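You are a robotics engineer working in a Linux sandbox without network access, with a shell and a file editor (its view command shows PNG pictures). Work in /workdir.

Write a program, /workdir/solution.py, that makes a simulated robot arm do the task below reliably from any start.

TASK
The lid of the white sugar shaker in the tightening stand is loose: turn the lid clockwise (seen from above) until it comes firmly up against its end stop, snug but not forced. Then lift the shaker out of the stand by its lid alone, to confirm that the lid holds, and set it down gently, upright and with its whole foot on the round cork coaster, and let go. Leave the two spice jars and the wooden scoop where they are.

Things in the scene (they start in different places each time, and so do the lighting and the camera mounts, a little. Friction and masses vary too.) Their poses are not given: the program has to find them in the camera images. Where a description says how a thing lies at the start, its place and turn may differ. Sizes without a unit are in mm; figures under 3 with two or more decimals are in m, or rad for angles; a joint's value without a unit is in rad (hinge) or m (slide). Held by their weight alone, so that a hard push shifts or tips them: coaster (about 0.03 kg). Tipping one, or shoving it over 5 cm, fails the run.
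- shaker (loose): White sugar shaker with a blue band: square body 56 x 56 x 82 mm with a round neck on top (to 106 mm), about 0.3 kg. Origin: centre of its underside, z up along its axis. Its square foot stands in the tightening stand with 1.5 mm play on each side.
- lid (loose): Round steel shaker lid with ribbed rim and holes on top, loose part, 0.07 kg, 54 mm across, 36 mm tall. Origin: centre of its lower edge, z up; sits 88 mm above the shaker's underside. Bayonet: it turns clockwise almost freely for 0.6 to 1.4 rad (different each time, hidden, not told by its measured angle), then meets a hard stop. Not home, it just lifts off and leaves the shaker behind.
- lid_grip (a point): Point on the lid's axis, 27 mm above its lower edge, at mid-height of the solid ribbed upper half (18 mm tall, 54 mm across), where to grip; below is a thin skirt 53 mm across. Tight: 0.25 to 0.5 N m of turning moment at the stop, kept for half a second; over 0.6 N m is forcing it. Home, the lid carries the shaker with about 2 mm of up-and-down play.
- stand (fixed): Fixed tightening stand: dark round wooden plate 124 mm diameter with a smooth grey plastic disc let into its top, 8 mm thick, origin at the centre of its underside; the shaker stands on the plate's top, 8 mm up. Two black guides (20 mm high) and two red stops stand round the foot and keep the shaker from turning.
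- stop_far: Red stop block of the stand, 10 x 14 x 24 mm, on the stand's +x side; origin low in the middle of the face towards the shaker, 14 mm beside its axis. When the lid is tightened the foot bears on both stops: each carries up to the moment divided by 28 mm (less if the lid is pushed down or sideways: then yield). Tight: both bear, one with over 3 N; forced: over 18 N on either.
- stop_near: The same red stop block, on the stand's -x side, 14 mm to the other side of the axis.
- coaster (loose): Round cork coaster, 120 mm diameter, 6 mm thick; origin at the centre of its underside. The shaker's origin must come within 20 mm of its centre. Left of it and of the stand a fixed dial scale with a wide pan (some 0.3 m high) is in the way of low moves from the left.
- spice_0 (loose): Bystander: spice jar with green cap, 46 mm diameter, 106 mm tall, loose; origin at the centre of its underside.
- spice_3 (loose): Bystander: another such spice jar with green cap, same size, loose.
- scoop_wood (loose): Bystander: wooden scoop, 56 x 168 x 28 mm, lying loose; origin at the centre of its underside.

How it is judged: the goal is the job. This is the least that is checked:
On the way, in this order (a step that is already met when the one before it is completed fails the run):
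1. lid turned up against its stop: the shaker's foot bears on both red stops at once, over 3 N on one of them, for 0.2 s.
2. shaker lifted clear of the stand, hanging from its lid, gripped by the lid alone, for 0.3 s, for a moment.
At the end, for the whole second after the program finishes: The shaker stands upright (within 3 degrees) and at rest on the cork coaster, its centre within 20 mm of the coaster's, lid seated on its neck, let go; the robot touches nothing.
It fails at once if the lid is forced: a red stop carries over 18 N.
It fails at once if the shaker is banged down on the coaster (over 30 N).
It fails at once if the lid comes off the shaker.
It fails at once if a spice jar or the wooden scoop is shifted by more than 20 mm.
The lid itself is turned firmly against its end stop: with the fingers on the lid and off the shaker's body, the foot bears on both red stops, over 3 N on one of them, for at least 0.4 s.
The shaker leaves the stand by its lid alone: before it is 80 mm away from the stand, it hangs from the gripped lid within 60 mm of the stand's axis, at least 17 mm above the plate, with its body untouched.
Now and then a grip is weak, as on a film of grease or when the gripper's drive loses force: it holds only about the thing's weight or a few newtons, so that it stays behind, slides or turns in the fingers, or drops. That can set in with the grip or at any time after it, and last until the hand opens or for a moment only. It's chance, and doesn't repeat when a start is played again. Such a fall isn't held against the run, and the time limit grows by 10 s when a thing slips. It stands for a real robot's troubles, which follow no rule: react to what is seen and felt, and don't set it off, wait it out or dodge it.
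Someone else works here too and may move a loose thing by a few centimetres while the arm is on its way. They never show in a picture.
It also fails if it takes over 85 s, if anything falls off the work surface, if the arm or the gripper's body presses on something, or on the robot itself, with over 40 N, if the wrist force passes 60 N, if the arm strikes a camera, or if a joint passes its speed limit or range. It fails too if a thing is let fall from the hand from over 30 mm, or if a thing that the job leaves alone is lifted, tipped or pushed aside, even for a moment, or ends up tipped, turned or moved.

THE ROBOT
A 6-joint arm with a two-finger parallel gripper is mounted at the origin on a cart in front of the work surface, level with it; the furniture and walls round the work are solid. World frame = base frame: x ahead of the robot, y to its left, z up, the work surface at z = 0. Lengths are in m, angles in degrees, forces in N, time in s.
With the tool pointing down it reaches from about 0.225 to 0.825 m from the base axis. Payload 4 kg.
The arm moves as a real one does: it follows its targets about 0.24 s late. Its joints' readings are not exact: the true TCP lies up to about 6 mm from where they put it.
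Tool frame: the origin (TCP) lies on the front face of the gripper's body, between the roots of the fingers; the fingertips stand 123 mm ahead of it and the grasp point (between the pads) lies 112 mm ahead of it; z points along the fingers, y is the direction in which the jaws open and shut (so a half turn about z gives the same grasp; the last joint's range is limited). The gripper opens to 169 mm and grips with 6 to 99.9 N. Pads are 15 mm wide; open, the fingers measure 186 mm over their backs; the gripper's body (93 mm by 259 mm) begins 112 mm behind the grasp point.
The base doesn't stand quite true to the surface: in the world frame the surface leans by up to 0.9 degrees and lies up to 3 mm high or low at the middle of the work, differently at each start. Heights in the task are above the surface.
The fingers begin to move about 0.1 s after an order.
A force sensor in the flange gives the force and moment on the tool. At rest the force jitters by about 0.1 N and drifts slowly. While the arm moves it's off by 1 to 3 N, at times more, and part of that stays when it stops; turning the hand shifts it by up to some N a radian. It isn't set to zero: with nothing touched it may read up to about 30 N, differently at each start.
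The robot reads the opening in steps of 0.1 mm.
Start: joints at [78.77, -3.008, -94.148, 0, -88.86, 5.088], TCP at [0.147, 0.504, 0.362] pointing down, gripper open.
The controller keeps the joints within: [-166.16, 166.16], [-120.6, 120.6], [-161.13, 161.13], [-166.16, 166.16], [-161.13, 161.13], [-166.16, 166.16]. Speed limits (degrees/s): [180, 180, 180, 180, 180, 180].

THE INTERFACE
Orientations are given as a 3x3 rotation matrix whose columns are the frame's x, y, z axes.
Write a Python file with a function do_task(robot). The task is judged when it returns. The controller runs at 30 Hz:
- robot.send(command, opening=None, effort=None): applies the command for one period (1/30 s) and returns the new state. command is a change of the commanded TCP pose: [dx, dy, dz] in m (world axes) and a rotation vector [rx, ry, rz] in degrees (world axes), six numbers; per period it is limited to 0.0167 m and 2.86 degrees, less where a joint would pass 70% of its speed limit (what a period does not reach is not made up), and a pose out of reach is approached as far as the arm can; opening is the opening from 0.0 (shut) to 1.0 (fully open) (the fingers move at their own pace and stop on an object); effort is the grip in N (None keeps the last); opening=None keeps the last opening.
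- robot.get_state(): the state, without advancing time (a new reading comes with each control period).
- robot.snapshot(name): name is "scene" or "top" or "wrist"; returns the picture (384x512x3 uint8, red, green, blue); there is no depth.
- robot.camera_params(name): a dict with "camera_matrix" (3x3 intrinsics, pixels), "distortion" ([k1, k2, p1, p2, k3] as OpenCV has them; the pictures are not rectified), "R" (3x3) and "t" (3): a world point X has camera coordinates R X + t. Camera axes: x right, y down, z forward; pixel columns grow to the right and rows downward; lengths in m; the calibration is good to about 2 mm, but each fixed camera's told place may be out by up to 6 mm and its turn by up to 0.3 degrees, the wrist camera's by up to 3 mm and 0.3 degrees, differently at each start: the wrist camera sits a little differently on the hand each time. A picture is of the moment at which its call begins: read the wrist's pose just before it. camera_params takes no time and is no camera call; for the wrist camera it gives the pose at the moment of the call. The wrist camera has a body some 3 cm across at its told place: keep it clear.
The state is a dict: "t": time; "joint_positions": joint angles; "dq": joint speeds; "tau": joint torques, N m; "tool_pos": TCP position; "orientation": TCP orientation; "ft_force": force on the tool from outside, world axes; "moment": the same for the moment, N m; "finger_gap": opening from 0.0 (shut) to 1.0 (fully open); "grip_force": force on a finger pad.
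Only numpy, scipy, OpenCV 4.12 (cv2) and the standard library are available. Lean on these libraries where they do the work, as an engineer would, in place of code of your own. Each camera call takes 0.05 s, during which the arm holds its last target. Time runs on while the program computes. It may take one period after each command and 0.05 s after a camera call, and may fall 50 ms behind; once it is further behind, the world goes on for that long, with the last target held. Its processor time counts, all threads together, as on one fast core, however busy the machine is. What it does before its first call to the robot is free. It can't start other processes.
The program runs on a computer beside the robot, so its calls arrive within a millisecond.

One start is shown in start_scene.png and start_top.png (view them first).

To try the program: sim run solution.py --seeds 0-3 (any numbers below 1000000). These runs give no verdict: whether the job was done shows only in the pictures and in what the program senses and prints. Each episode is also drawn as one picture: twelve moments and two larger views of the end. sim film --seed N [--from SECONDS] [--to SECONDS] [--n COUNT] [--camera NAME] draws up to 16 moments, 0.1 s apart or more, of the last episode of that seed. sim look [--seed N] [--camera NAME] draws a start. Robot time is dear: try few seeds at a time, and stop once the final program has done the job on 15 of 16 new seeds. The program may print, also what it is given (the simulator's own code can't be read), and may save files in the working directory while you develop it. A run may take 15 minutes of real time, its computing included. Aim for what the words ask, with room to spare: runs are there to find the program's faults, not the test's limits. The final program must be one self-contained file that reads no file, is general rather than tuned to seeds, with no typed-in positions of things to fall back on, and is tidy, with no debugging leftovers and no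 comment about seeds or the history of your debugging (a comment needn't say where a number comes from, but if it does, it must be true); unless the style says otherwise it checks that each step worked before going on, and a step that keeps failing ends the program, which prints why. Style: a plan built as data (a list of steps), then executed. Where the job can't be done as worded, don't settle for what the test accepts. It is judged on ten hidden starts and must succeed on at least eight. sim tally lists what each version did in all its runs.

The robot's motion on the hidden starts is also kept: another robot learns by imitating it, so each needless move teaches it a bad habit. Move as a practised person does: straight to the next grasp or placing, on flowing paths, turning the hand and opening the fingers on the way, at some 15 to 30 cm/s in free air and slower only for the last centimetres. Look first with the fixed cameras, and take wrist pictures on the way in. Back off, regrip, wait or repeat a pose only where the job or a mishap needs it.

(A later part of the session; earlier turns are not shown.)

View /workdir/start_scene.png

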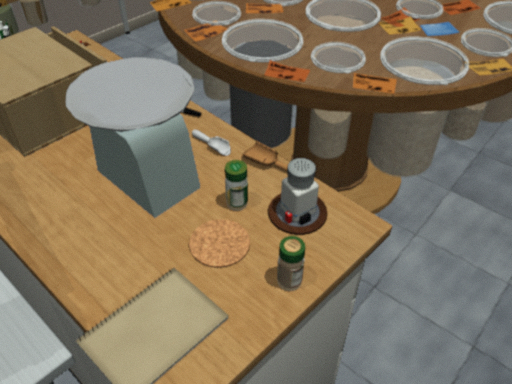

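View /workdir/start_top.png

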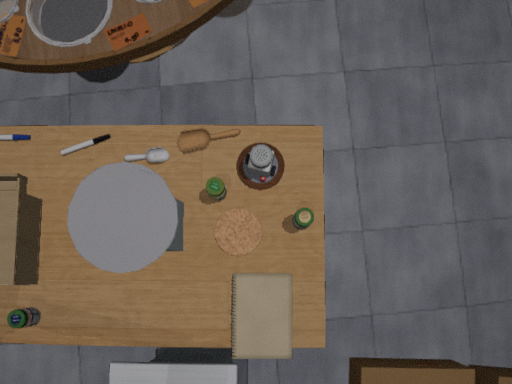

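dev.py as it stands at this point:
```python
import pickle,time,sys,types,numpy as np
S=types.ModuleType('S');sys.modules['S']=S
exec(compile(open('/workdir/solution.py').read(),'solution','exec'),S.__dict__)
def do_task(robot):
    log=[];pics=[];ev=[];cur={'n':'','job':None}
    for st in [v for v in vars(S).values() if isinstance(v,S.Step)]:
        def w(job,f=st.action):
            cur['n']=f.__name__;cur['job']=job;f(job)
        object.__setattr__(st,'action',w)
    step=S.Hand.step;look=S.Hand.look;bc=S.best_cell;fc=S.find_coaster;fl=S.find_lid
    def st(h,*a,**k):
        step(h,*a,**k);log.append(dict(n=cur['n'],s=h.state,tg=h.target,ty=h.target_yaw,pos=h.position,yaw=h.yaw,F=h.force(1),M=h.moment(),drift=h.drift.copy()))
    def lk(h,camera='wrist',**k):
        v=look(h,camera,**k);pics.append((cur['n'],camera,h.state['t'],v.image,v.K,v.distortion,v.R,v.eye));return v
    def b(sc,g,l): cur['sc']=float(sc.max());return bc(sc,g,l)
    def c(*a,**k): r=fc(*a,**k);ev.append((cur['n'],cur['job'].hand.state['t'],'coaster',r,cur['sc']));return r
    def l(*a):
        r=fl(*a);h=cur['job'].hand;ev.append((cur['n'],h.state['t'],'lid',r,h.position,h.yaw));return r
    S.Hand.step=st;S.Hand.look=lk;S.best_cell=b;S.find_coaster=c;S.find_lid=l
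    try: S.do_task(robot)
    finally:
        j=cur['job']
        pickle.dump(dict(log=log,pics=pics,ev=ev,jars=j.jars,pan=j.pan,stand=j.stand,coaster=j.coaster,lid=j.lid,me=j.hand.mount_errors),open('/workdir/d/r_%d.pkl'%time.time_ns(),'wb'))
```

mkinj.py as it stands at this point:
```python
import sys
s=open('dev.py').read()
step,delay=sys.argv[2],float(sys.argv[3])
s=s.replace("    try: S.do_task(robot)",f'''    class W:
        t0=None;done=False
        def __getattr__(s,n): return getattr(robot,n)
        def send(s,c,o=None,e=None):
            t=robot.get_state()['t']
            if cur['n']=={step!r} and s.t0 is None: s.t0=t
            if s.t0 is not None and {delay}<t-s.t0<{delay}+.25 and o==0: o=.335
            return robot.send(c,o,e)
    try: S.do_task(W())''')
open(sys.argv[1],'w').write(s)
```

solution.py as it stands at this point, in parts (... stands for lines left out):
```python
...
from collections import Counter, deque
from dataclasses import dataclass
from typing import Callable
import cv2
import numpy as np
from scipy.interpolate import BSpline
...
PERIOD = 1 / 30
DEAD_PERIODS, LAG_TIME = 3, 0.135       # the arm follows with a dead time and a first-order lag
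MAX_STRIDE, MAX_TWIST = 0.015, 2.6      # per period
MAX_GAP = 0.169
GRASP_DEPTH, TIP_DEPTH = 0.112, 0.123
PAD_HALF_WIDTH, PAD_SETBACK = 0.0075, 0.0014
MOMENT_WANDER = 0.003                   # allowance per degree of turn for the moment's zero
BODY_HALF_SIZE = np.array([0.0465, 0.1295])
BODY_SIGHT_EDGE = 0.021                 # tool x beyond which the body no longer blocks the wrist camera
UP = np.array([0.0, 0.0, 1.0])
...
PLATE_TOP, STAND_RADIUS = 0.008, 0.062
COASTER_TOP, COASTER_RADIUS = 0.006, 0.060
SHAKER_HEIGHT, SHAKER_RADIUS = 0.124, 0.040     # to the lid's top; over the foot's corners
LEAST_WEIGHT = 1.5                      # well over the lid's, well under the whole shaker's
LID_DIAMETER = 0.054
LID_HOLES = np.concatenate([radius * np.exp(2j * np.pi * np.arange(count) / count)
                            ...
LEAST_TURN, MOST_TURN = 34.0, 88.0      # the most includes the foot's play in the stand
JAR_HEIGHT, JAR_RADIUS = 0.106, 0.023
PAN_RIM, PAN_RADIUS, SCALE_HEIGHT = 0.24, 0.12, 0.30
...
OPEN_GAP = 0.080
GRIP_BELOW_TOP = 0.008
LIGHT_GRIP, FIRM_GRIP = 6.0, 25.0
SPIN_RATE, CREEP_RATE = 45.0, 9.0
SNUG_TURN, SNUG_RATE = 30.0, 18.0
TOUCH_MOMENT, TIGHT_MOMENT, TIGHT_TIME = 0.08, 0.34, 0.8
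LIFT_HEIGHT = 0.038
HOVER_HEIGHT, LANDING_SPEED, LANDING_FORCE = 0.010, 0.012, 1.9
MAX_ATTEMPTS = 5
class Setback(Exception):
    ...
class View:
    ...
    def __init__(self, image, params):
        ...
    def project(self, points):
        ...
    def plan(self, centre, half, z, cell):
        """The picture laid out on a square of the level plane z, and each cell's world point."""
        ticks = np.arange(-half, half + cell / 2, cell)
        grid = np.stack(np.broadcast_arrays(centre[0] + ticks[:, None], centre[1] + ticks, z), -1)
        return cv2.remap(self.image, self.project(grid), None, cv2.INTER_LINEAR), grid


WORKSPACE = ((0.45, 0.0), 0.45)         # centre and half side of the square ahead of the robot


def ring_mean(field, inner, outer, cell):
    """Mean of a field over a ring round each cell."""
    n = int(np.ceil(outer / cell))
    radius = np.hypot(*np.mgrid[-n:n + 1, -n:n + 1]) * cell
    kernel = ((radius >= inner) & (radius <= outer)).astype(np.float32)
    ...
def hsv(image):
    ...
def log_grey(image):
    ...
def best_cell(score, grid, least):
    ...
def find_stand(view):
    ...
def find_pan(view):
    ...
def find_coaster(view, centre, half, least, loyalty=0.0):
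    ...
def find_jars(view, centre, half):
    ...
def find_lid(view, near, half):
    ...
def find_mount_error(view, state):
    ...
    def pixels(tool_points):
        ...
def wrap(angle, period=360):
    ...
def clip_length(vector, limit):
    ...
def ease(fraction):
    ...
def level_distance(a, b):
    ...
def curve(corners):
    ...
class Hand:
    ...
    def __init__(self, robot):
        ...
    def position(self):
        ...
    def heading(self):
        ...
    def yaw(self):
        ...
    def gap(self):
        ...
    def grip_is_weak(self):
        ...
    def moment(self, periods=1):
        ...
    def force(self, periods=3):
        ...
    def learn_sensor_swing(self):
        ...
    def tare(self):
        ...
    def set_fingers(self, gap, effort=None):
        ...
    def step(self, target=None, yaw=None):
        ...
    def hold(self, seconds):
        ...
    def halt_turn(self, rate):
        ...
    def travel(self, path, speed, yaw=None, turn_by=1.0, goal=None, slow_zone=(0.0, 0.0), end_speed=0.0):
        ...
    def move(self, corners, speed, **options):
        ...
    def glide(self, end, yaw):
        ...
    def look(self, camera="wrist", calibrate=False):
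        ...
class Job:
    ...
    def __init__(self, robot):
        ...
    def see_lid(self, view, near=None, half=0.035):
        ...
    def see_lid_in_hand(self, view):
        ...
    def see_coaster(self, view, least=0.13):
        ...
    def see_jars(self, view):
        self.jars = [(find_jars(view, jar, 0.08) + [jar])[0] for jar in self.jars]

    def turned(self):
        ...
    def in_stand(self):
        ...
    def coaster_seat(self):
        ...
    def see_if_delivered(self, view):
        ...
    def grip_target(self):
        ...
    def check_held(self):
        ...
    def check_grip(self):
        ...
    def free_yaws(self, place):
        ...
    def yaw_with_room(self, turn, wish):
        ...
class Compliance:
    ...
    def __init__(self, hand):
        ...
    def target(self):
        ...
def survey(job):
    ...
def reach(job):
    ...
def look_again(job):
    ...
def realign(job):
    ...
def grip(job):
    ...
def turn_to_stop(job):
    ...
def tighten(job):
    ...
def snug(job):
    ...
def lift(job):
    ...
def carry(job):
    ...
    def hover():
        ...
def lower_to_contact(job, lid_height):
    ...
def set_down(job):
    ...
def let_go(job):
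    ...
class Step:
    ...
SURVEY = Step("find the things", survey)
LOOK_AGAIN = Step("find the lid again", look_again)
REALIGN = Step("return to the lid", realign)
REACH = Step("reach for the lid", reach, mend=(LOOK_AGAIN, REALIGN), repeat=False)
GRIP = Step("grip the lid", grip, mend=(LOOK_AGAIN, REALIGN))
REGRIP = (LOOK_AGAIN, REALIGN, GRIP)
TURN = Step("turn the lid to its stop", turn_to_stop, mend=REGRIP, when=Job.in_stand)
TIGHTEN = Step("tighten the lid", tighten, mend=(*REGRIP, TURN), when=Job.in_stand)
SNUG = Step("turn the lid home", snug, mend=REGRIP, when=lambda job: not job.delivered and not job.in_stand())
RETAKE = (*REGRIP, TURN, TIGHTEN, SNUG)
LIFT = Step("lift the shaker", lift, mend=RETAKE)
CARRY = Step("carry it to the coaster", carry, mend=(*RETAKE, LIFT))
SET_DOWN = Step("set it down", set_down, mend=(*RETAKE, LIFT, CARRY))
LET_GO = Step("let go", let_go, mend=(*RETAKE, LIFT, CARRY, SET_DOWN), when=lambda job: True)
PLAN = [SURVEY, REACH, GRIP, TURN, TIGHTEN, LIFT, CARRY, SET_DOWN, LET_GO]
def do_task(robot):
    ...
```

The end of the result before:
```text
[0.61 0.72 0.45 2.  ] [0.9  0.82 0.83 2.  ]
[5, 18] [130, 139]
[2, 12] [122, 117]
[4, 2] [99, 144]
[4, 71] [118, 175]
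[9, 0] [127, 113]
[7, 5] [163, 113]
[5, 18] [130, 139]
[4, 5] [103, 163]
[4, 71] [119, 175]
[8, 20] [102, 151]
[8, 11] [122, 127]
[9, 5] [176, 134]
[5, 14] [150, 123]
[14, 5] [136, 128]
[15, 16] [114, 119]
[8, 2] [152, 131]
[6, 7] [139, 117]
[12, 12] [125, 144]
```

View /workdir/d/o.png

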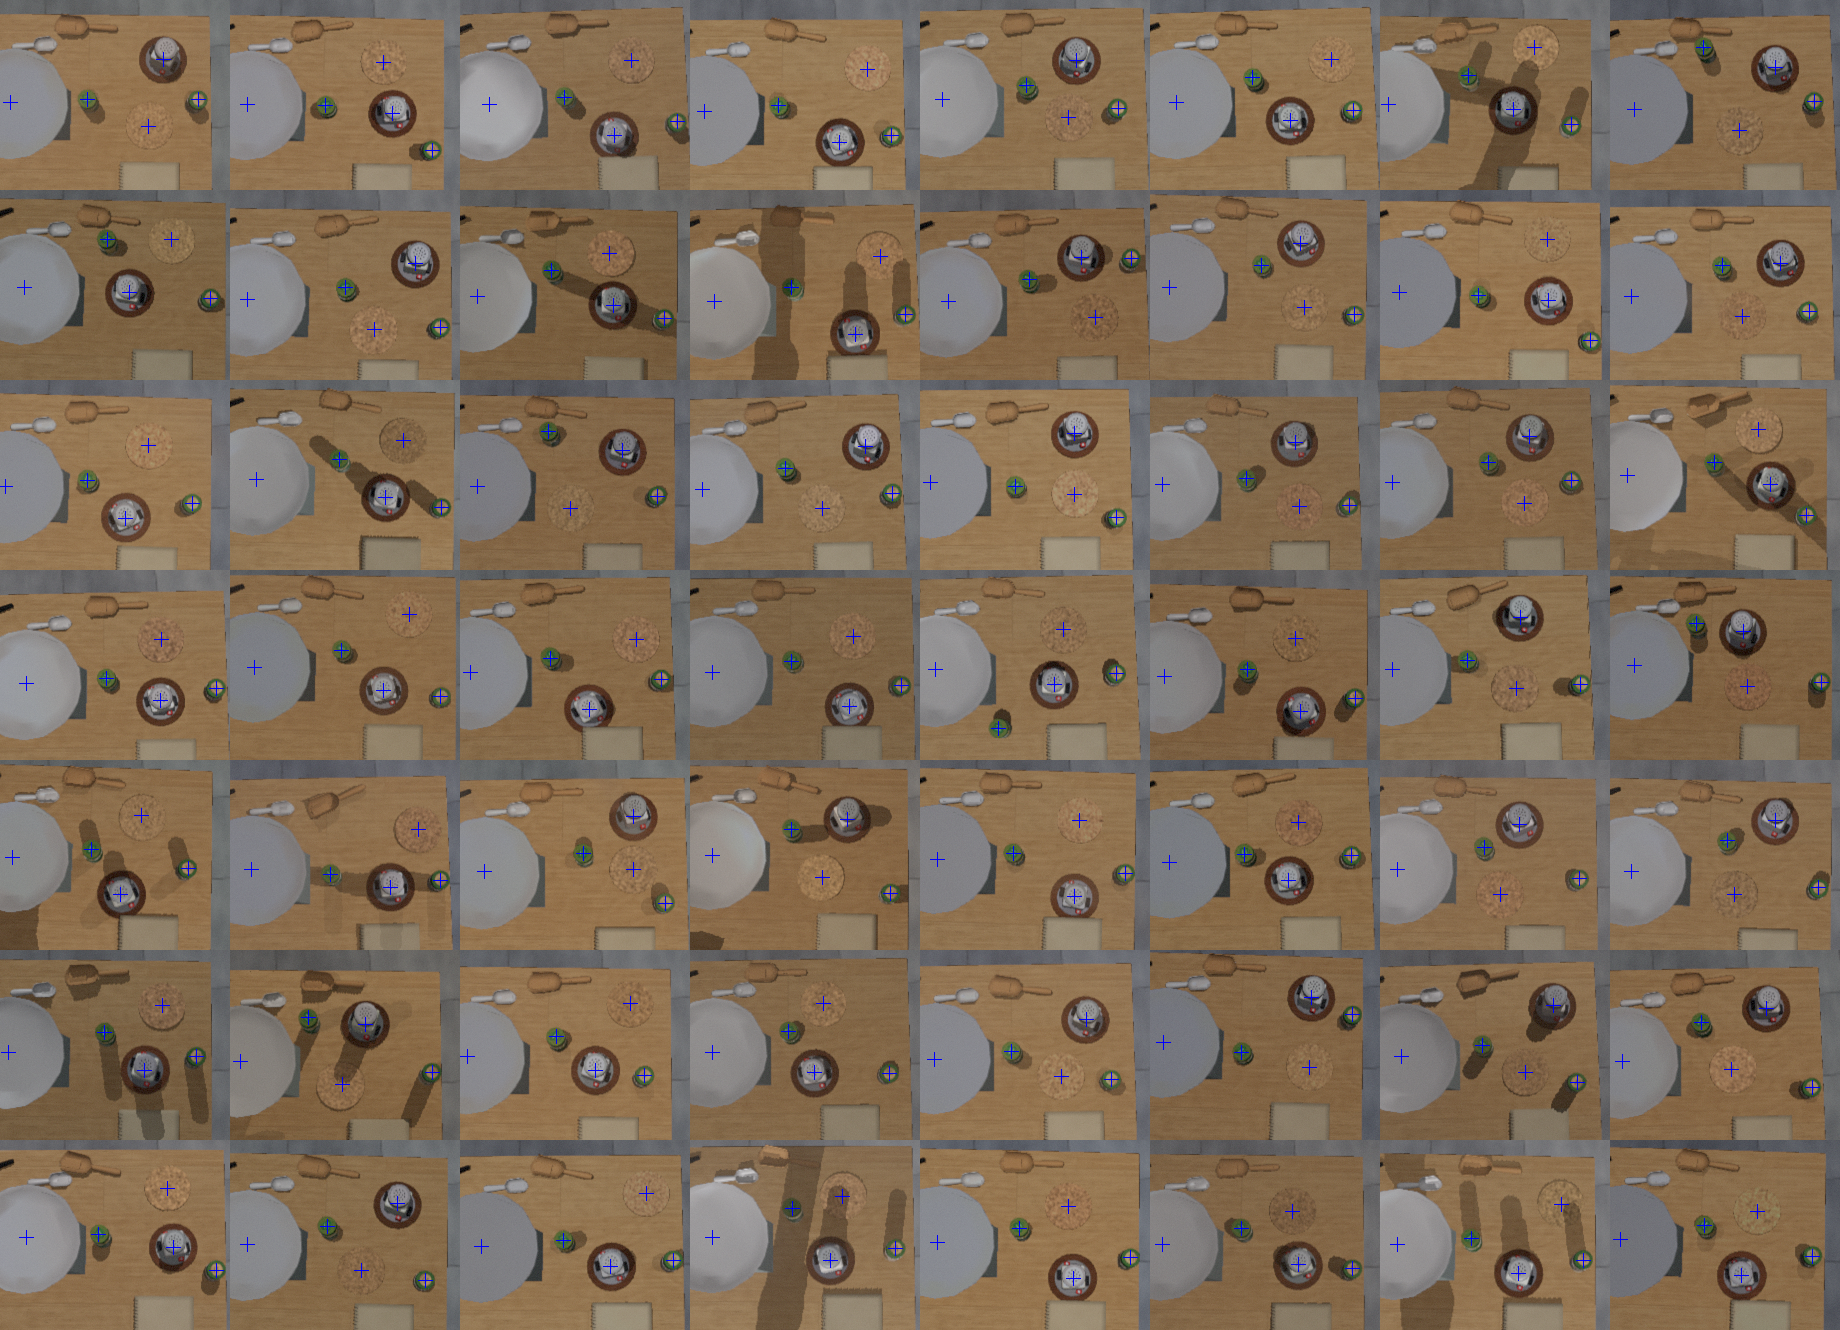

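```bash
cd /workdir; python3 - <<'E'
s=open('solution.py').read()
a='''        self.jars = [(find_jars(view, jar, 0.08) + [jar])[0] for jar in self.jars]
'''
assert a in s
s=s.replace(a,'''        self.jars = [next((seen for seen in find_jars(view, jar, 0.08) if level_distance(seen, jar) < 0.05), jar)
                     for jar in self.jars]
''')
open('solution.py','w').write(s)
E
sed -n '1,60p;205,720p' solution.py; awk 'length>120' solution.py
```

```text
"""Tighten the sugar shaker's lid, lift the shaker by the lid and stand it on the cork coaster.

The job is the list of steps PLAN at the end of the file. Each step checks its own result and
names the steps that mend it. Units: m, degrees, N, N m, s. The tool always points down; "yaw"
is the heading of its x axis, and the hand's position is that of its grasp point.
"""
from collections import Counter, deque
from dataclasses import dataclass
from typing import Callable

import cv2
import numpy as np
from scipy.interpolate import BSpline

# Robot
PERIOD = 1 / 30
DEAD_PERIODS, LAG_TIME = 3, 0.135       # the arm follows with a dead time and a first-order lag
MAX_STRIDE, MAX_TWIST = 0.015, 2.6      # per period
MAX_GAP = 0.169
GRASP_DEPTH, TIP_DEPTH = 0.112, 0.123
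PAD_HALF_WIDTH, PAD_SETBACK = 0.0075, 0.0014
MOMENT_WANDER = 0.003                   # allowance per degree of turn for the moment's zero
BODY_HALF_SIZE = np.array([0.0465, 0.1295])
BODY_SIGHT_EDGE = 0.021                 # tool x beyond which the body no longer blocks the wrist camera
UP = np.array([0.0, 0.0, 1.0])

# Things
PLATE_TOP, STAND_RADIUS = 0.008, 0.062
COASTER_TOP, COASTER_RADIUS = 0.006, 0.060
SHAKER_HEIGHT, SHAKER_RADIUS = 0.124, 0.040     # to the lid's top; over the foot's corners
LEAST_WEIGHT = 1.5                      # well over the lid's, well under the whole shaker's
LID_DIAMETER = 0.054
LID_HOLES = np.concatenate([radius * np.exp(2j * np.pi * np.arange(count) / count)
                            for count, radius in ((1, 0.0), (6, 0.007), (10, 0.013))])
LEAST_TURN, MOST_TURN = 34.0, 88.0      # the most includes the foot's play in the stand
JAR_HEIGHT, JAR_RADIUS = 0.106, 0.023
PAN_RIM, PAN_RADIUS, SCALE_HEIGHT = 0.24, 0.12, 0.30

# Handling
OPEN_GAP = 0.080
GRIP_BELOW_TOP = 0.008
LIGHT_GRIP, FIRM_GRIP = 6.0, 25.0
SPIN_RATE, CREEP_RATE = 45.0, 9.0
SNUG_TURN, SNUG_RATE = 30.0, 18.0
TOUCH_MOMENT, TIGHT_MOMENT, TIGHT_TIME = 0.08, 0.34, 0.8
LIFT_HEIGHT = 0.038
HOVER_HEIGHT, LANDING_SPEED, LANDING_FORCE = 0.010, 0.012, 1.9
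MAX_ATTEMPTS = 5


class Setback(Exception):
    """A step did not have its intended result."""


# ---------------------------------------------------------------- seeing

class View:
    """One picture with the camera model that goes with it."""

    def __init__(self, image, params):
        for start, end, outward in edges:
            line = np.insert(np.linspace(start, end, 10)[1:-1], 1, y, axis=1)
            uv = pixels(line)
            normal = (uv[-1] - uv[0])[::-1] * (1, -1)
            normal *= np.sign(normal @ (pixels(line[0] + outward) - uv[0])) / np.linalg.norm(normal)
            points.append(line)
            normals.append(np.tile(normal, (len(line), 1)))
    points, normals = np.vstack(points), np.vstack(normals).astype(np.float32)
    shade = cv2.GaussianBlur(np.minimum(view.image.max(2), 90).astype(np.float32), (0, 0), 0.7)
    error = np.zeros(3)
    for step, n, reach in ((0.001, 5, 2.0), (0.0004, 3, 1.2), (0.00015, 3, 1.0)):
        trials = error + step * np.mgrid[-n:n + 1, -n:n + 1, -n:n + 1].reshape(3, -1).T
        uv = pixels(points - trials[:, None])
        outside, inside = (cv2.remap(shade, uv + s * normals, None, cv2.INTER_LINEAR) for s in (reach, -reach))
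        error = best_cell((outside - inside).mean(1), trials, 10)
        if error is None:
            return None
    return error


# ---------------------------------------------------------------- moving and feeling

def wrap(angle, period=360):
    return (angle + period / 2) % period - period / 2


def clip_length(vector, limit):
    return vector * min(1.0, limit / max(np.linalg.norm(vector), 1e-12))


def ease(fraction):
    fraction = np.clip(fraction, 0, 1)
    return fraction * fraction * (3 - 2 * fraction)


def level_distance(a, b):
    return np.linalg.norm((a - b)[..., :2], axis=-1)


def curve(corners):
    """Points along a smooth curve that rounds off the given polygon."""
    degree = min(2, len(corners) - 1)
    knots = np.r_[[0] * degree, np.linspace(0, 1, len(corners) - degree + 1), [1] * degree]
    return BSpline(knots, np.array(corners), degree)(np.linspace(0, 1, 200))


class Hand:
    """The robot, driven by absolute targets, with a zeroed force sensor and calibrated cameras."""

    def __init__(self, robot):
        self.robot = robot
        self.state = robot.get_state()
        self.target, self.target_yaw = self.position, self.heading
        self.pending = deque([self.target] * DEAD_PERIODS)
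        self.expected = self.target
        self.drift = np.zeros(3)            # reading minus target, once the lag has run out
        self.opening = self.effort = None
        self.mount_errors = []
        self.readings = deque([self.state], maxlen=600)
        self.weak_periods = 0
        # The sensor's zero has a fixed part and a part that varies with the hand's heading.
        self.force_offset, self.force_swing = np.zeros(3), np.zeros(2)
        self.moment_offset, self.moment_swing = 0.0, np.zeros(2)

    @property
    def position(self):
        return self.state["tool_pos"] + GRASP_DEPTH * self.state["orientation"][:, 2]

    @property
    def heading(self):
        x_axis = self.state["orientation"][:, 0]
        return np.degrees(np.arctan2(x_axis[1], x_axis[0]))

    @property
    def yaw(self):
        return self.target_yaw + wrap(self.heading - self.target_yaw)

    @property
    def gap(self):
        return self.state["finger_gap"] * MAX_GAP

    @property
    def grip_is_weak(self):
        return self.weak_periods >= 8

    def moment(self, periods=1):
        """Mean moment with which the hand has turned things clockwise over the last periods."""
        recent = list(self.readings)[-periods:]
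        return np.mean([s["moment"][2] - s["orientation"][:2, 0] @ self.moment_swing
                        for s in recent]) - self.moment_offset

    def force(self, periods=3):
        """Mean force on the hand over the last periods."""
        recent = list(self.readings)[-periods:]
        return np.mean([s["ft_force"] - s["orientation"][:, :2] @ self.force_swing
                        for s in recent], 0) - self.force_offset

    def learn_sensor_swing(self):
        """Call after a free move on which the hand has turned a long way."""
        axes = [s["orientation"][:2, :2] for s in self.readings]
        forces = np.concatenate([s["ft_force"][:2] for s in self.readings])
        moments = [s["moment"][2] for s in self.readings]
        self.force_swing = np.linalg.lstsq(np.vstack([np.c_[a, np.eye(2)] for a in axes]), forces, rcond=None)[0][:2]
        self.moment_swing = np.linalg.lstsq([[*a[:, 0], 1] for a in axes], moments, rcond=None)[0][:2]

    def tare(self):
        self.force_offset = self.force_offset + self.force(6)
        self.moment_offset += self.moment(6)

    def set_fingers(self, gap, effort=None):
        """Takes effect with the next period."""
        self.opening, self.effort = gap / MAX_GAP, effort

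    def step(self, target=None, yaw=None):
        """One control period; whatever is left out stays as it is."""
        stride = np.zeros(3) if target is None else clip_length(target - self.target, MAX_STRIDE)
        twist = 0.0 if yaw is None else np.clip(yaw - self.target_yaw, -MAX_TWIST, MAX_TWIST)
        before = self.state["t"]
        self.state = self.robot.send([*stride, 0, 0, twist], self.opening, self.effort)
        self.target, self.target_yaw = self.target + stride, self.target_yaw + twist
        self.readings.append(self.state)
        weak = self.opening == 0 and self.state["grip_force"] < 0.7 * self.effort
        self.weak_periods = self.weak_periods + 1 if weak else 0
        self.pending.append(self.target)
        closing = 1 - np.exp((before - self.state["t"]) / LAG_TIME)
        self.expected = self.expected + closing * (self.pending.popleft() - self.expected)
        if self.opening != 0:
            self.drift += 0.2 * (clip_length(self.position - self.expected, 0.004) - self.drift)

    def hold(self, seconds):
        for _ in range(round(seconds / PERIOD)):
            self.step()

    def halt_turn(self, rate):
        """End a clockwise turn soonest, by taking back the lead that the target has over the arm."""
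        self.step(yaw=self.target_yaw + min(rate * LAG_TIME, self.yaw - self.target_yaw))

    def travel(self, path, speed, yaw=None, turn_by=1.0, goal=None, slow_zone=(0.0, 0.0), end_speed=0.0):
        """Follow a path, yielding the length still to go after each period.

        The turn to yaw is done by the fraction turn_by of the way. goal() gives the present
        wish for the path's end, which is blended in. slow_zone is (length, speed) at the end.
        """
        along = np.r_[0, np.cumsum(np.linalg.norm(np.diff(path, axis=0), axis=1))]
        length, first_yaw = along[-1], self.target_yaw
        yaw = first_yaw if yaw is None else yaw
        goal = goal or (lambda: path[-1])
        acceleration, done, shift, clock = 0.5, 0.0, np.zeros(3), self.state["t"] - PERIOD
        while True:
            elapsed, clock = min(self.state["t"] - clock, 2 * PERIOD), self.state["t"]
            left = length - done
            pace = min(speed, np.sqrt(2 * acceleration * done) + 0.015,
                       np.sqrt(end_speed ** 2 + acceleration * left) + 0.003)
            if slow_zone[0]:
                pace = min(pace, np.sqrt(slow_zone[1] ** 2 + acceleration * max(left - slow_zone[0], 0)))
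            done = min(length, done + min(pace * elapsed, MAX_STRIDE - 0.001))
            shift = shift + clip_length(0.3 * (goal() - path[-1] - shift), 0.1 * PERIOD)
            point = np.array([np.interp(done, along, axis) for axis in path.T])
            self.step(point + shift, first_yaw + (yaw - first_yaw) * ease(done / max(turn_by * length, 1e-9)))
            yield length - done
            if done >= length and np.linalg.norm(goal() - self.target) < 0.001 and abs(yaw - self.target_yaw) < 0.1:
                return

    def move(self, corners, speed, **options):
        for _ in self.travel(curve([self.target, *corners]), speed, **options):
            pass

    def glide(self, end, yaw):
        """A short straight move with any turn, paced by whichever takes longer."""
        start, first_yaw = self.target, self.target_yaw
        seconds = max(np.linalg.norm(end - start) / 0.06, abs(yaw - first_yaw) / SPIN_RATE)
        for share in ease(np.linspace(0, 1, int(seconds / PERIOD) + 2)[1:]):
            self.step(start + share * (end - start), first_yaw + share * (yaw - first_yaw))

    def look(self, camera="wrist", calibrate=False):
        self.state = self.robot.get_state()
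        params = self.robot.camera_params(camera)
        image = self.robot.snapshot(camera)
        view = View(image, params)
        if camera != "wrist":
            return view
        axes = self.state["orientation"]
        if calibrate and (error := find_mount_error(view, self.state)) is not None:
            self.mount_errors.append(error)
        if self.mount_errors:
            view.eye += axes @ np.median(self.mount_errors, axis=0)
        body_edge = view.project(self.state["tool_pos"] + BODY_SIGHT_EDGE * axes[:, 0])
        view.image[int(body_edge[1]):] = 0
        return view


# ---------------------------------------------------------------- the job's state

class Job:
    """The hand, and what is known about the scene."""

    def __init__(self, robot):
        self.hand = Hand(robot)
        self.stand = self.coaster = self.pan = None
        self.jars = []
        self.lid = None                     # centre of the lid's top
        self.lid_angle = self.first_lid_angle = None
        self.lid_in_hand = GRIP_BELOW_TOP * UP
        self.seat_height = PLATE_TOP + SHAKER_HEIGHT    # of the lid's top, with the shaker in the stand
        self.tightened = False
        self.delivered = False              # the shaker was seen standing free in the coaster's middle

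    def see_lid(self, view, near=None, half=0.035):
        found = find_lid(view, self.lid if near is None else near, half)
        if found is None:
            return False
        self.lid, self.lid_angle = found
        if self.first_lid_angle is None:
            self.first_lid_angle = self.lid_angle
        return True

    def see_lid_in_hand(self, view):
        """Look where the lid sits between the fingers; returns how far it has moved there."""
        before = self.lid_in_hand
        if not self.see_lid(view, self.hand.position + before):
            return 0.0
        self.lid_in_hand = self.lid - self.hand.position
        return np.linalg.norm(self.lid_in_hand - before)

    def see_coaster(self, view, least=0.13):
        found = find_coaster(view, self.coaster, 0.14, least, loyalty=0.025)
        if found is not None:
            self.coaster = found
        return found is not None

    def see_jars(self, view):
        self.jars = [next((seen for seen in find_jars(view, jar, 0.08) if level_distance(seen, jar) < 0.05), jar)
                     for jar in self.jars]

    def turned(self):
        """How far the lid has turned clockwise since it was first seen."""
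        return wrap(self.first_lid_angle - self.lid_angle - 45, 180) + 45

    def in_stand(self):
        seated = level_distance(self.lid, self.stand) < 0.012 and abs(self.lid[2] - self.seat_height) < 0.008
        return seated or not self.tightened

    def coaster_seat(self):
        """Where the lid's top is when the shaker stands in the middle of the coaster."""
        return np.r_[self.coaster[:2], self.seat_height - PLATE_TOP + COASTER_TOP]

    def see_if_delivered(self, view):
        self.see_coaster(view)
        miss = self.lid - self.coaster_seat()
        self.delivered = np.linalg.norm(miss[:2]) < 0.014 and abs(miss[2]) < 0.012

    def grip_target(self):
        return self.lid - GRIP_BELOW_TOP * UP - self.hand.drift

    def check_held(self):
        if abs(self.hand.gap - LID_DIAMETER) > 0.005:
            raise Setback("the lid is not between the fingers")

    def check_grip(self):
        self.check_held()
        if self.hand.grip_is_weak:
            raise Setback("the grip has lost its force")

    def free_yaws(self, place):
        """The range of yaws at a place over which the gripper's long body clears the scale's pan."""
        away = (place - self.pan)[:2]
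        middle = np.degrees(np.arctan2(away[1], away[0]))
        swings = np.radians(np.arange(0, 61))
        pan = np.linalg.norm(away) * np.c_[np.cos(swings), np.sin(swings)]
        room = np.linalg.norm(np.maximum(pan - BODY_HALF_SIZE, 0), axis=1) - PAN_RADIUS
        swing = max(int(np.cumprod(room > 0.012).sum()) - 1, 10)
        return middle - swing, middle + swing

    def yaw_with_room(self, turn, wish):
        """The yaw nearest to the wish from which the lid can be turned clockwise this far."""
        lowest, highest = self.free_yaws(self.lid)
        return min(max(wish, lowest + turn), highest)


class Compliance:
    """Lets the hand give way, by a few millimetres at most, to the forces on the gripped lid."""

    def __init__(self, hand):
        self.hand, self.origin, self.given = hand, hand.target, np.zeros(3)

    def target(self):
        force = self.hand.force()
        excess = force - np.clip(force, (-0.7, -0.7, -1.2), (0.7, 0.7, 0.3))
        self.given = np.clip(self.given + 0.001 * PERIOD * excess, (-0.003, -0.003, -0.001), (0.003, 0.003, 0.0013))
        return self.origin + self.given


# ---------------------------------------------------------------- the steps

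def survey(job):
    view = job.hand.look("top")
    job.stand, job.pan, job.coaster = find_stand(view), find_pan(view), find_coaster(view, *WORKSPACE, 0.3)
    missing = [name for name in ("stand", "pan", "coaster") if getattr(job, name) is None]
    if missing:
        raise Setback("cannot see the " + ", ".join(missing))
    job.jars = find_jars(view, (job.stand + job.coaster) / 2, 0.25)
    job.lid = job.stand + SHAKER_HEIGHT * UP
    job.hand.look(calibrate=True)


def reach(job):
    """Arc over the scale and come down round the lid, steering by wrist pictures."""
    hand = job.hand
    start, end = hand.target, job.grip_target()
    cruise = SCALE_HEIGHT + 0.03
    rise = np.r_[(start + 0.25 * (end - start))[:2], cruise]
    over = np.r_[(end + clip_length(start - end, 0.13))[:2], cruise]
    path = curve([start, rise, over, np.r_[end[:2], cruise], end + 0.07 * UP, end])
    yaw = job.yaw_with_room(MOST_TURN, np.mean(job.free_yaws(job.lid)) + MOST_TURN / 2)
    looks, seen = [0.3, 0.17, 0.09, 0.04], False
    for left in hand.travel(path, 0.3, yaw, turn_by=0.85, goal=job.grip_target, slow_zone=(0.03, 0.07)):
        if looks and left < looks[0]:
            mark = looks.pop(0)
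            view = hand.look(calibrate=mark > 0.1)
            if mark < 0.2:
                hand.set_fingers(OPEN_GAP)
                seen |= job.see_lid(view)
            if not looks and not seen:
                break
    hand.learn_sensor_swing()
    if not seen:
        raise Setback("cannot see the lid")


def look_again(job):
    """After a setback: open the hand and find the lid, from higher up if need be."""
    hand = job.hand
    hand.set_fingers(OPEN_GAP)
    hand.hold(0.35)
    standing = np.r_[hand.position[:2], job.seat_height]
    if not job.see_lid(view := hand.look(), standing, 0.06):
        standing[:2] = (standing[:2] + job.lid[:2]) / 2
        height = max(job.seat_height + 0.08, hand.target[2] + 0.03)
        hand.move([np.r_[hand.target[:2], height], np.r_[standing[:2], height]], 0.2)
        hand.hold(0.3)
        if not job.see_lid(view := hand.look(), standing, 0.12):
            raise Setback("cannot see the lid of an upright shaker")
    if not job.in_stand():
        job.see_if_delivered(view)


def realign(job):
    """Put the open fingers round the lid again, with room for the rest of its turn."""
    hand = job.hand
    yaw = job.yaw_with_room(max(MOST_TURN - job.turned(), 10) if job.in_stand() else SNUG_TURN, hand.target_yaw)
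    end = job.grip_target()
    if level_distance(end, hand.target) < 0.008:
        if abs(end[2] - hand.target[2]) < 0.0025:
            end[2] = hand.target[2]
        hand.glide(end, yaw)
    else:
        clear = max(hand.target[2], job.lid[2] + 0.03)
        hand.move([np.r_[hand.target[:2], clear], np.r_[(hand.target + end)[:2] / 2, clear], np.r_[end[:2], clear],
                   np.r_[end[:2], job.lid[2] + 0.015], end], 0.15, yaw=yaw, slow_zone=(0.03, 0.06))


def grip(job):
    hand = job.hand
    hand.hold(0.25)
    if not job.see_lid(hand.look()) or np.linalg.norm(job.lid - GRIP_BELOW_TOP * UP - hand.position) > 0.005:
        raise Setback("the fingers are not round the lid")
    hand.set_fingers(0.0, LIGHT_GRIP)
    hand.hold(0.1)
    hand.tare()
    hand.hold(0.2)
    job.check_held()
    job.lid_in_hand = job.lid - hand.position
    if not job.tightened:
        job.stand, job.seat_height = np.r_[job.lid[:2], PLATE_TOP], job.lid[2]


def turn_to_stop(job):
    """Spin the lid through the turn that is surely free, then creep on until the stop is felt."""
    hand, compliance = job.hand, Compliance(job.hand)
    first_yaw, first_turn = hand.yaw, job.turned()
    free_until = first_yaw - (LEAST_TURN - first_turn)
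    lowest = job.free_yaws(job.lid)[0]
    next_look, rate = min(first_yaw, free_until) - 8, 0.0
    while True:
        if hand.moment() > TOUCH_MOMENT:
            hand.halt_turn(rate)
            hand.hold(0.1)
            if hand.moment(2) > TOUCH_MOMENT:
                return
            rate = 0.0
        # The sensor's zero wanders as the hand turns, far more slowly than the moment rises at the stop.
        wander = MOMENT_WANDER * rate * PERIOD
        hand.moment_offset += np.clip(0.3 * hand.moment(), -wander, wander)
        if hand.yaw < next_look and hand.moment() < TOUCH_MOMENT / 4:
            next_look -= 14
            if job.see_lid(hand.look()) and (first_yaw - hand.yaw) - (job.turned() - first_turn) > 4:
                raise Setback("the fingers slip round the lid")
        if hand.target_yaw < lowest or first_turn + first_yaw - hand.yaw > MOST_TURN + 10:
            raise Setback("no stop within the hand's room to turn")
        job.check_grip()
        braking = np.sqrt(CREEP_RATE ** 2 + 160 * max(hand.target_yaw - free_until, 0))
        rate = min(rate + 4, SPIN_RATE, braking)
        hand.step(compliance.target(), hand.target_yaw - rate * PERIOD)


def tighten(job):
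    """Build up the moment against the stop, keep it, and ease off so the foot comes free."""
    hand, compliance = job.hand, Compliance(job.hand)
    hand.set_fingers(0.0, FIRM_GRIP)
    first_yaw, deadline, kept = hand.yaw, hand.state["t"] + 6, 0.0
    while kept < TIGHT_TIME:
        if first_yaw - hand.yaw > 4 or hand.state["t"] > deadline:
            raise Setback("the moment does not build up")
        job.check_grip()
        rate = 7 * (TIGHT_MOMENT - hand.moment())
        hand.step(compliance.target(), hand.target_yaw - rate * PERIOD)
        kept = kept + PERIOD if abs(hand.moment() - TIGHT_MOMENT) < 0.07 else 0.0
    job.see_lid_in_hand(hand.look())
    if job.turned() < LEAST_TURN - 5:
        raise Setback("the lid has jammed short of its stop")
    job.tightened, tight_yaw = True, hand.target_yaw
    while hand.moment() > 0.2 and hand.target_yaw < tight_yaw + 1.5:
        hand.step(yaw=hand.target_yaw + 3 * PERIOD)


def snug(job):
    """After a fall outside the stand: turn the lid home again, with the shaker's weight holding against it."""
    hand = job.hand
    end = max(hand.target_yaw - SNUG_TURN, job.free_yaws(job.lid)[0])
    while hand.target_yaw > end and hand.moment(2) < TOUCH_MOMENT:
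        job.check_grip()
        hand.step(yaw=hand.target_yaw - SNUG_RATE * PERIOD)
    hand.halt_turn(SNUG_RATE)
    job.see_lid_in_hand(hand.look())


def lift(job):
    """Raise the shaker clear of the stand's stops and confirm that it hangs from the lid."""
    hand = job.hand
    rest_height = job.lid[2]
    hand.set_fingers(0.0, FIRM_GRIP)
    for _ in hand.travel(curve([hand.target, hand.target + LIFT_HEIGHT * UP]), 0.07):
        job.check_held()
        if hand.grip_is_weak:
            break
    overview = hand.look("scene")
    job.see_jars(overview)
    job.see_coaster(overview, least=0.45)
    hand.hold(0.25)
    slid = job.see_lid_in_hand(hand.look())
    job.check_held()
    if hand.grip_is_weak or slid > 0.003 or -hand.force(5)[2] < LEAST_WEIGHT:
        if job.lid[2] > rest_height + 0.003:
            lower_to_contact(job, rest_height)
        raise Setback("the shaker does not hang securely from the fingers")


def carry(job):
    """Take the shaker low over the table, round the jars, to just above the coaster."""
    hand = job.hand

    def hover():
        return job.coaster_seat() + HOVER_HEIGHT * UP - job.lid_in_hand - hand.drift

    start, end = hand.target, hover()
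    side = np.cross(UP, end - start) / max(level_distance(start, end), 1e-6)
    above = np.r_[end[:2], max(start[2], end[2])]
    routes = [curve([start, (start + above) / 2 + bow * side, above, end])
              for bow in sorted(np.linspace(-0.08, 0.08, 17), key=abs)]
    room = [min([level_distance(route, jar).min() for jar in job.jars] + [JAR_RADIUS + SHAKER_RADIUS + 0.02])
            for route in routes]
    path = routes[np.argmax(np.round(room, 3))]
    yaw = np.clip(hand.target_yaw, *job.free_yaws(job.coaster))
    looks, seen = [0.11, 0.06, 0.02, 0.001], False
    for left in hand.travel(path, 0.18, yaw, turn_by=0.7, goal=hover, end_speed=LANDING_SPEED):
        job.check_held()
        if looks and left < looks[0]:
            looks = [mark for mark in looks if mark <= left]
            view = hand.look()
            job.see_lid_in_hand(view)
            seen |= job.see_coaster(view)
    if not seen:
        print("The wrist camera did not see the coaster: going by its last known place.")


def lower_to_contact(job, lid_height):
    """Go down until the shaker's weight leaves the hand; lid_height is where that is expected."""
    hand = job.hand
    hanging = hand.force(10)[2]
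    while True:
        job.check_held()
        if hand.force()[2] - hanging > LANDING_FORCE:
            hand.step(hand.target + UP * LANDING_SPEED * LAG_TIME)
            hand.hold(0.1)
            if hand.force()[2] - hanging > LANDING_FORCE:
                return
        hanging += 0.01 * (hand.force()[2] - hanging)
        above = hand.target[2] + hand.drift[2] + job.lid_in_hand[2] - lid_height
        if above < -0.018:
            raise Setback("no surface felt under the shaker")
        hand.step(hand.target - UP * PERIOD * np.clip(3 * (above - HOVER_HEIGHT), LANDING_SPEED, 0.06))


def set_down(job):
    lower_to_contact(job, job.coaster_seat()[2])


def let_go(job):
    """Open, withdraw upwards, and see that the shaker stands in the coaster's middle."""
    hand = job.hand
    hand.set_fingers(OPEN_GAP)
    hand.hold(0.2)
    hand.move([np.r_[hand.target[:2], job.seat_height + 0.06]], 0.2)
    hand.hold(0.1)
    if job.see_lid(view := hand.look(), job.coaster_seat(), 0.05):
        job.see_if_delivered(view)
```

```bash
cd /workdir; python3 - <<'E'
s=open('solution.py').read()
def rep(a,b):
    global s
    assert s.count(a)==1,a
    s=s.replace(a,b)
w='WORKSPACE = ((0.45, 0.0), 0.45)         # centre and half side of the square ahead of the robot\n'
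rep(w+'\n\n','')
rep('UP = np.array(',w+'UP = np.array(')
rep("hand.move([np.r_[hand.target[:2], job.seat_height + 0.06]], 0.2)","hand.move([hand.target + UP * max(job.seat_height + 0.06 - hand.target[2], 0)], 0.2)")
rep('''    def in_stand(self):
''','''    def in_stand(self):
        """Whether the shaker stands in the stand, which it only ever leaves with a tightened lid."""
''')
open('solution.py','w').write(s)
E
sim run dev.py --seeds 200-207 | grep -v drawn; python3 rep.py 8 c
```

```text
seed 200: ran (18.3 s, 0.08 s of it while the program computed)
  peaks (forces smoothed over 0.04 s; joint_speed as a share of its limit): {'wrist_N': 4.71, 'joint_speed': 0.24}
  printed:
    Done: the lid is tight and the shaker stands on the coaster.
seed 201: ran (18.72 s, 0.06 s of it while the program computed)
  peaks (forces smoothed over 0.04 s; joint_speed as a share of its limit): {'wrist_N': 4.38, 'joint_speed': 0.28}
  printed:
    Done: the lid is tight and the shaker stands on the coaster.
seed 202: ran (18.37 s, 0.06 s of it while the program computed)
  peaks (forces smoothed over 0.04 s; joint_speed as a share of its limit): {'wrist_N': 5.17, 'joint_speed': 0.24}
  printed:
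    Done: the lid is tight and the shaker stands on the coaster.
seed 203: ran (17.02 s, 0.07 s of it while the program computed)
  peaks (forces smoothed over 0.04 s; joint_speed as a share of its limit): {'wrist_N': 5.25, 'joint_speed': 0.28}; upsets: ['coaster was moved 23 mm at 4.4 s']
  printed:
    Done: the lid is tight and the shaker stands on the coaster.
seed 204: ran (16.8 s, 0.07 s of it while the program computed)
  peaks (forces smoothed over 0.04 s; joint_speed as a share of its limit): {'wrist_N': 5.82, 'joint_speed': 0.28}
  printed:
    Done: the lid is tight and the shaker stands on the coaster.
seed 205: ran (17.24 s, 0.06 s of it while the program computed)
  peaks (forces smoothed over 0.04 s; joint_speed as a share of its limit): {'wrist_N': 4.35, 'joint_speed': 0.26}; upsets: ['coaster was moved 21 mm at 3.9 s']
  printed:
    Done: the lid is tight and the shaker stands on the coaster.
seed 206: ran (16.82 s, 0.05 s of it while the program computed)
  peaks (forces smoothed over 0.04 s; joint_speed as a share of its limit): {'wrist_N': 5.18, 'joint_speed': 0.24}; upsets: ['coaster was moved 22 mm at 12.0 s']
  printed:
    Done: the lid is tight and the shaker stands on the coaster.
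seed 207: ran (18.87 s, 0.07 s of it while the program computed)
  peaks (forces smoothed over 0.04 s; joint_speed as a share of its limit): {'wrist_N': 4.61, 'joint_speed': 0.29}; upsets: ['coaster was moved 16 mm at 3.7 s']
  printed:
    Done: the lid is tight and the shaker stands on the coaster.
8 run
== 0 stand [ 613.3 -216.7] final off 3.6 T 17.0
   peak M 0.38 zero -0.00 tight 1.1s Fxy@tight 1.7 landFz 0.8 turned 71 
== 1 stand [ 478.2 -229.3] final off 0.5 T 17.4
   peak M 0.37 zero -0.02 tight 1.5s Fxy@tight 1.3 landFz 0.5 turned 71 
== 2 stand [ 467.  -214.3] final off 0.4 T 15.7
   peak M 0.36 zero -0.01 tight 1.1s Fxy@tight 1.0 landFz 1.0 turned 63 
== 3 stand [ 660.7 -192.5] final off 2.7 T 16.9
   peak M 0.36 zero -0.02 tight 1.2s Fxy@tight 1.3 landFz 0.4 turned 68 
== 4 stand [ 450.7 -170.8] final off 0.3 T 15.4
   peak M 0.36 zero -0.01 tight 1.1s Fxy@tight 1.5 landFz 0.7 turned 57 
== 5 stand [ 497.2 -159.9] final off 1.3 T 15.9
   peak M 0.36 zero -0.01 tight 1.1s Fxy@tight 1.2 landFz 2.8 turned 65 
== 6 stand [ 639.3 -249.3] final off 2.4 T 15.5
   peak M 0.35 zero -0.01 tight 1.1s Fxy@tight 1.5 landFz 1.4 turned 53 
== 7 stand [ 438.7 -191.8] final off 0.8 T 17.5
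   peak M 0.36 zero -0.02 tight 1.1s Fxy@tight 1.6 landFz 2.5 turned 75
```

```bash
cd /workdir; sim run dev.py --seeds 208-215 > d/out.txt; grep -v drawn d/out.txt; python3 rep.py 8 c; python3 - <<'E'
import cv2,glob,numpy as np
T=[]
for s in range(200,216):
    im=cv2.imread(sorted(glob.glob('/workdir/pics/film_*_%d.png'%s))[-1])
    a=im[450:675,900:1200][40:200,90:260];b=im[675:,0:600][60:350,120:440]
    T.append(np.hstack([cv2.resize(a,(240,225)),cv2.resize(b,(240,225))]))
cv2.imwrite('/workdir/d/o.png',np.vstack([np.hstack(T[i:i+4]) for i in range(0,16,4)]))
E
```

View /workdir/d/o.png

```text
seed 208: ran (16.47 s, 0.07 s of it while the program computed)
  peaks (forces smoothed over 0.04 s; joint_speed as a share of its limit): {'wrist_N': 5.43, 'joint_speed': 0.24}
  printed:
    Done: the lid is tight and the shaker stands on the coaster.
seed 209: ran (16.5 s, 0.07 s of it while the program computed)
  peaks (forces smoothed over 0.04 s; joint_speed as a share of its limit): {'wrist_N': 4.47, 'joint_speed': 0.27}
  printed:
    Done: the lid is tight and the shaker stands on the coaster.
seed 210: ran (18.33 s, 0.08 s of it while the program computed)
  peaks (forces smoothed over 0.04 s; joint_speed as a share of its limit): {'wrist_N': 4.27, 'joint_speed': 0.29}; upsets: ['coaster was moved 23 mm at 3.8 s']
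  printed:
    Setback while trying to turn the lid to its stop: the fingers slip round the lid.
    Done: the lid is tight and the shaker stands on the coaster.
seed 211: ran (17.92 s, 0.07 s of it while the program computed)
  peaks (forces smoothed over 0.04 s; joint_speed as a share of its limit): {'wrist_N': 4.32, 'joint_speed': 0.24}; upsets: ['coaster was moved 22 mm at 13.3 s']
  printed:
    Done: the lid is tight and the shaker stands on the coaster.
seed 212: ran (17.17 s, 0.05 s of it while the program computed)
  peaks (forces smoothed over 0.04 s; joint_speed as a share of its limit): {'wrist_N': 5.78, 'joint_speed': 0.29}
  printed:
    Done: the lid is tight and the shaker stands on the coaster.
seed 213: ran (17.47 s, 0.05 s of it while the program computed)
  peaks (forces smoothed over 0.04 s; joint_speed as a share of its limit): {'wrist_N': 4.81, 'joint_speed': 0.28}
  printed:
    Done: the lid is tight and the shaker stands on the coaster.
seed 214: ran (15.02 s, 0.05 s of it while the program computed)
  peaks (forces smoothed over 0.04 s; joint_speed as a share of its limit): {'wrist_N': 6.18, 'joint_speed': 0.26}; upsets: ['coaster was moved 24 mm at 3.8 s']
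  printed:
    Done: the lid is tight and the shaker stands on the coaster.
seed 215: ran (15.34 s, 0.07 s of it while the program computed)
  peaks (forces smoothed over 0.04 s; joint_speed as a share of its limit): {'wrist_N': 4.77, 'joint_speed': 0.27}; upsets: ['coaster was moved 25 mm at 3.8 s']
  printed:
    Done: the lid is tight and the shaker stands on the coaster.
8 run
== 0 stand [ 506.6 -223.5] final off 0.9 T 15.2
   peak M 0.37 zero -0.01 tight 1.1s Fxy@tight 1.1 landFz 0.5 turned 56 
== 1 stand [ 647.3 -238.1] final off 0.7 T 15.1
   peak M 0.36 zero -0.02 tight 1.1s Fxy@tight 1.3 landFz 1.6 turned 54 
== 2 stand [ 656.6 -252.2] final off 0.7 T 16.6
   peak M 0.35 zero -0.00 tight 1.1s Fxy@tight 1.9 landFz 2.3 turned 65 
== 3 stand [ 458.  -139.7] final off 1.5 T 17.0
   peak M 0.34 zero 0.01 tight 1.2s Fxy@tight 1.4 landFz 1.4 turned 34 reach grip turn_to_stop look_again realign grip turn_to_stop tighten lift carry set_down let_go
== 4 stand [ 450.1 -205.8] final off 1.2 T 15.8
   peak M 0.36 zero -0.02 tight 1.1s Fxy@tight 0.5 landFz 0.7 turned 63 
== 5 stand [ 456.4 -165.3] final off 1.6 T 16.1
   peak M 0.39 zero -0.01 tight 1.1s Fxy@tight 2.2 landFz 1.0 turned 68 
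== 6 stand [ 511.9 -168.9] final off 2.4 T 13.7
   peak M 0.35 zero -0.02 tight 1.1s Fxy@tight 2.4 landFz 1.2 turned 45 
== 7 stand [ 496.9 -218.1] final off 2.0 T 14.0
   peak M 0.39 zero -0.01 tight 1.1s Fxy@tight 2.3 landFz 0.5 turned 47
```

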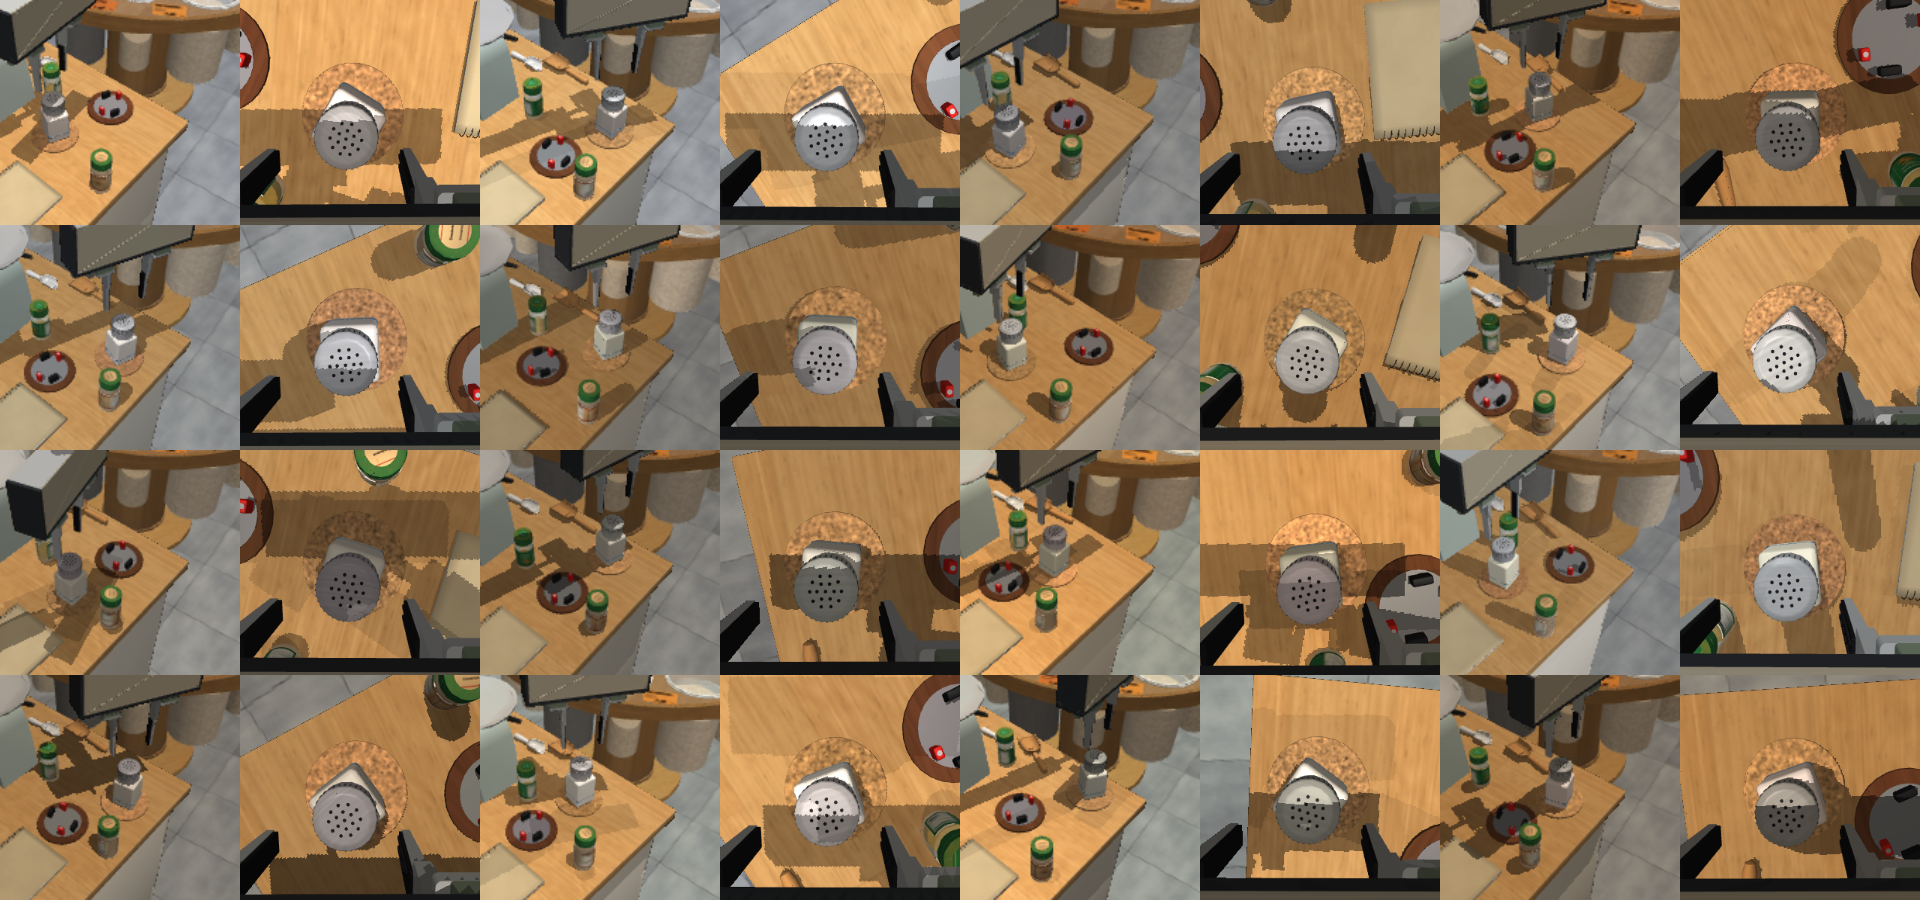

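```bash
cd /workdir; sim run solution.py --seeds 216; python3 mkinj.py inj3.py carry 0.7; sim run inj3.py --seeds 217; python3 rep.py 1 c; sim tally | tail -15
```

```text
seed 216: ran (18.23 s, 0.05 s of it while the program computed)
  peaks (forces smoothed over 0.04 s; joint_speed as a share of its limit): {'wrist_N': 5.39, 'joint_speed': 0.27}; upsets: ['coaster was moved 17 mm at 3.7 s']
  printed:
    Done: the lid is tight and the shaker stands on the coaster.
seed 216 drawn, picture: /workdir/pics/film_60_216.png
1 run
seed 217: ran (20.83 s, 0.05 s of it while the program computed)
  peaks (forces smoothed over 0.04 s; joint_speed as a share of its limit): {'wrist_N': 5.68, 'joint_speed': 0.27}
  printed:
    Setback while trying to carry it to the coaster: the lid is not between the fingers.
    Done: the lid is tight and the shaker stands on the coaster.
seed 217 drawn, picture: /workdir/pics/film_61_217.png
1 run
== 0 stand [ 470.7 -149.1] final off 4.1 T 19.5
   peak M 0.39 zero -0.01 tight 1.1s Fxy@tight 0.9 landFz 1.2 turned 55 reach grip turn_to_stop tighten lift carry look_again realign grip snug lift carry set_down let_go
versions 1-1: 2 runs
version 2, grab.py: 12 runs, on seeds 2-13; peak wrist force 0 N, highest fall 0 mm, largest shift of a thing to be left alone 0 mm
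version 3, ex1.py: 3 runs, on seeds 0-2; peak wrist force 1 N, highest fall 0 mm, largest shift of a thing to be left alone 0 mm
version 4, ex2.py: 2 runs, on seeds 0-1; peak wrist force 8 N, highest fall 0 mm, largest shift of a thing to be left alone 0 mm
version 5, dev.py: 6 runs, on seeds 0-2; peak wrist force 5 N, highest fall 0 mm, largest shift of a thing to be left alone 0 mm
version 6, dev.py: 6 runs, on seeds 3-8; peak wrist force 7 N, highest fall 0 mm, largest shift of a thing to be left alone 0 mm
version 7, dev.py: 24 runs, on seeds 3,6,9-14,200-215; peak wrist force 8 N, highest fall 0 mm, largest shift of a thing to be left alone 0 mm
version 8, inj1.py: 1 runs, on seeds 15; peak wrist force 6 N, highest fall 12 mm, largest shift of a thing to be left alone 0 mm
version 9, inj2.py: 1 runs, on seeds 16; peak wrist force 5 N, highest fall 44 mm, largest shift of a thing to be left alone 0 mm
version 10, inj3.py: 1 runs, on seeds 17; peak wrist force 6 N, highest fall 18 mm, largest shift of a thing to be left alone 0 mm
version 11, inj4.py: 1 runs, on seeds 18; peak wrist force 5 N, highest fall 28 mm, largest shift of a thing to be left alone 0 mm
version 12, solution.py as it stands: 1 runs, on seeds 216; peak wrist force 5 N, highest fall 0 mm, largest shift of a thing to be left alone 0 mm
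version 13, inj3.py: 1 runs, on seeds 217; peak wrist force 6 N, highest fall 20 mm, largest shift of a thing to be left alone 0 mm
```

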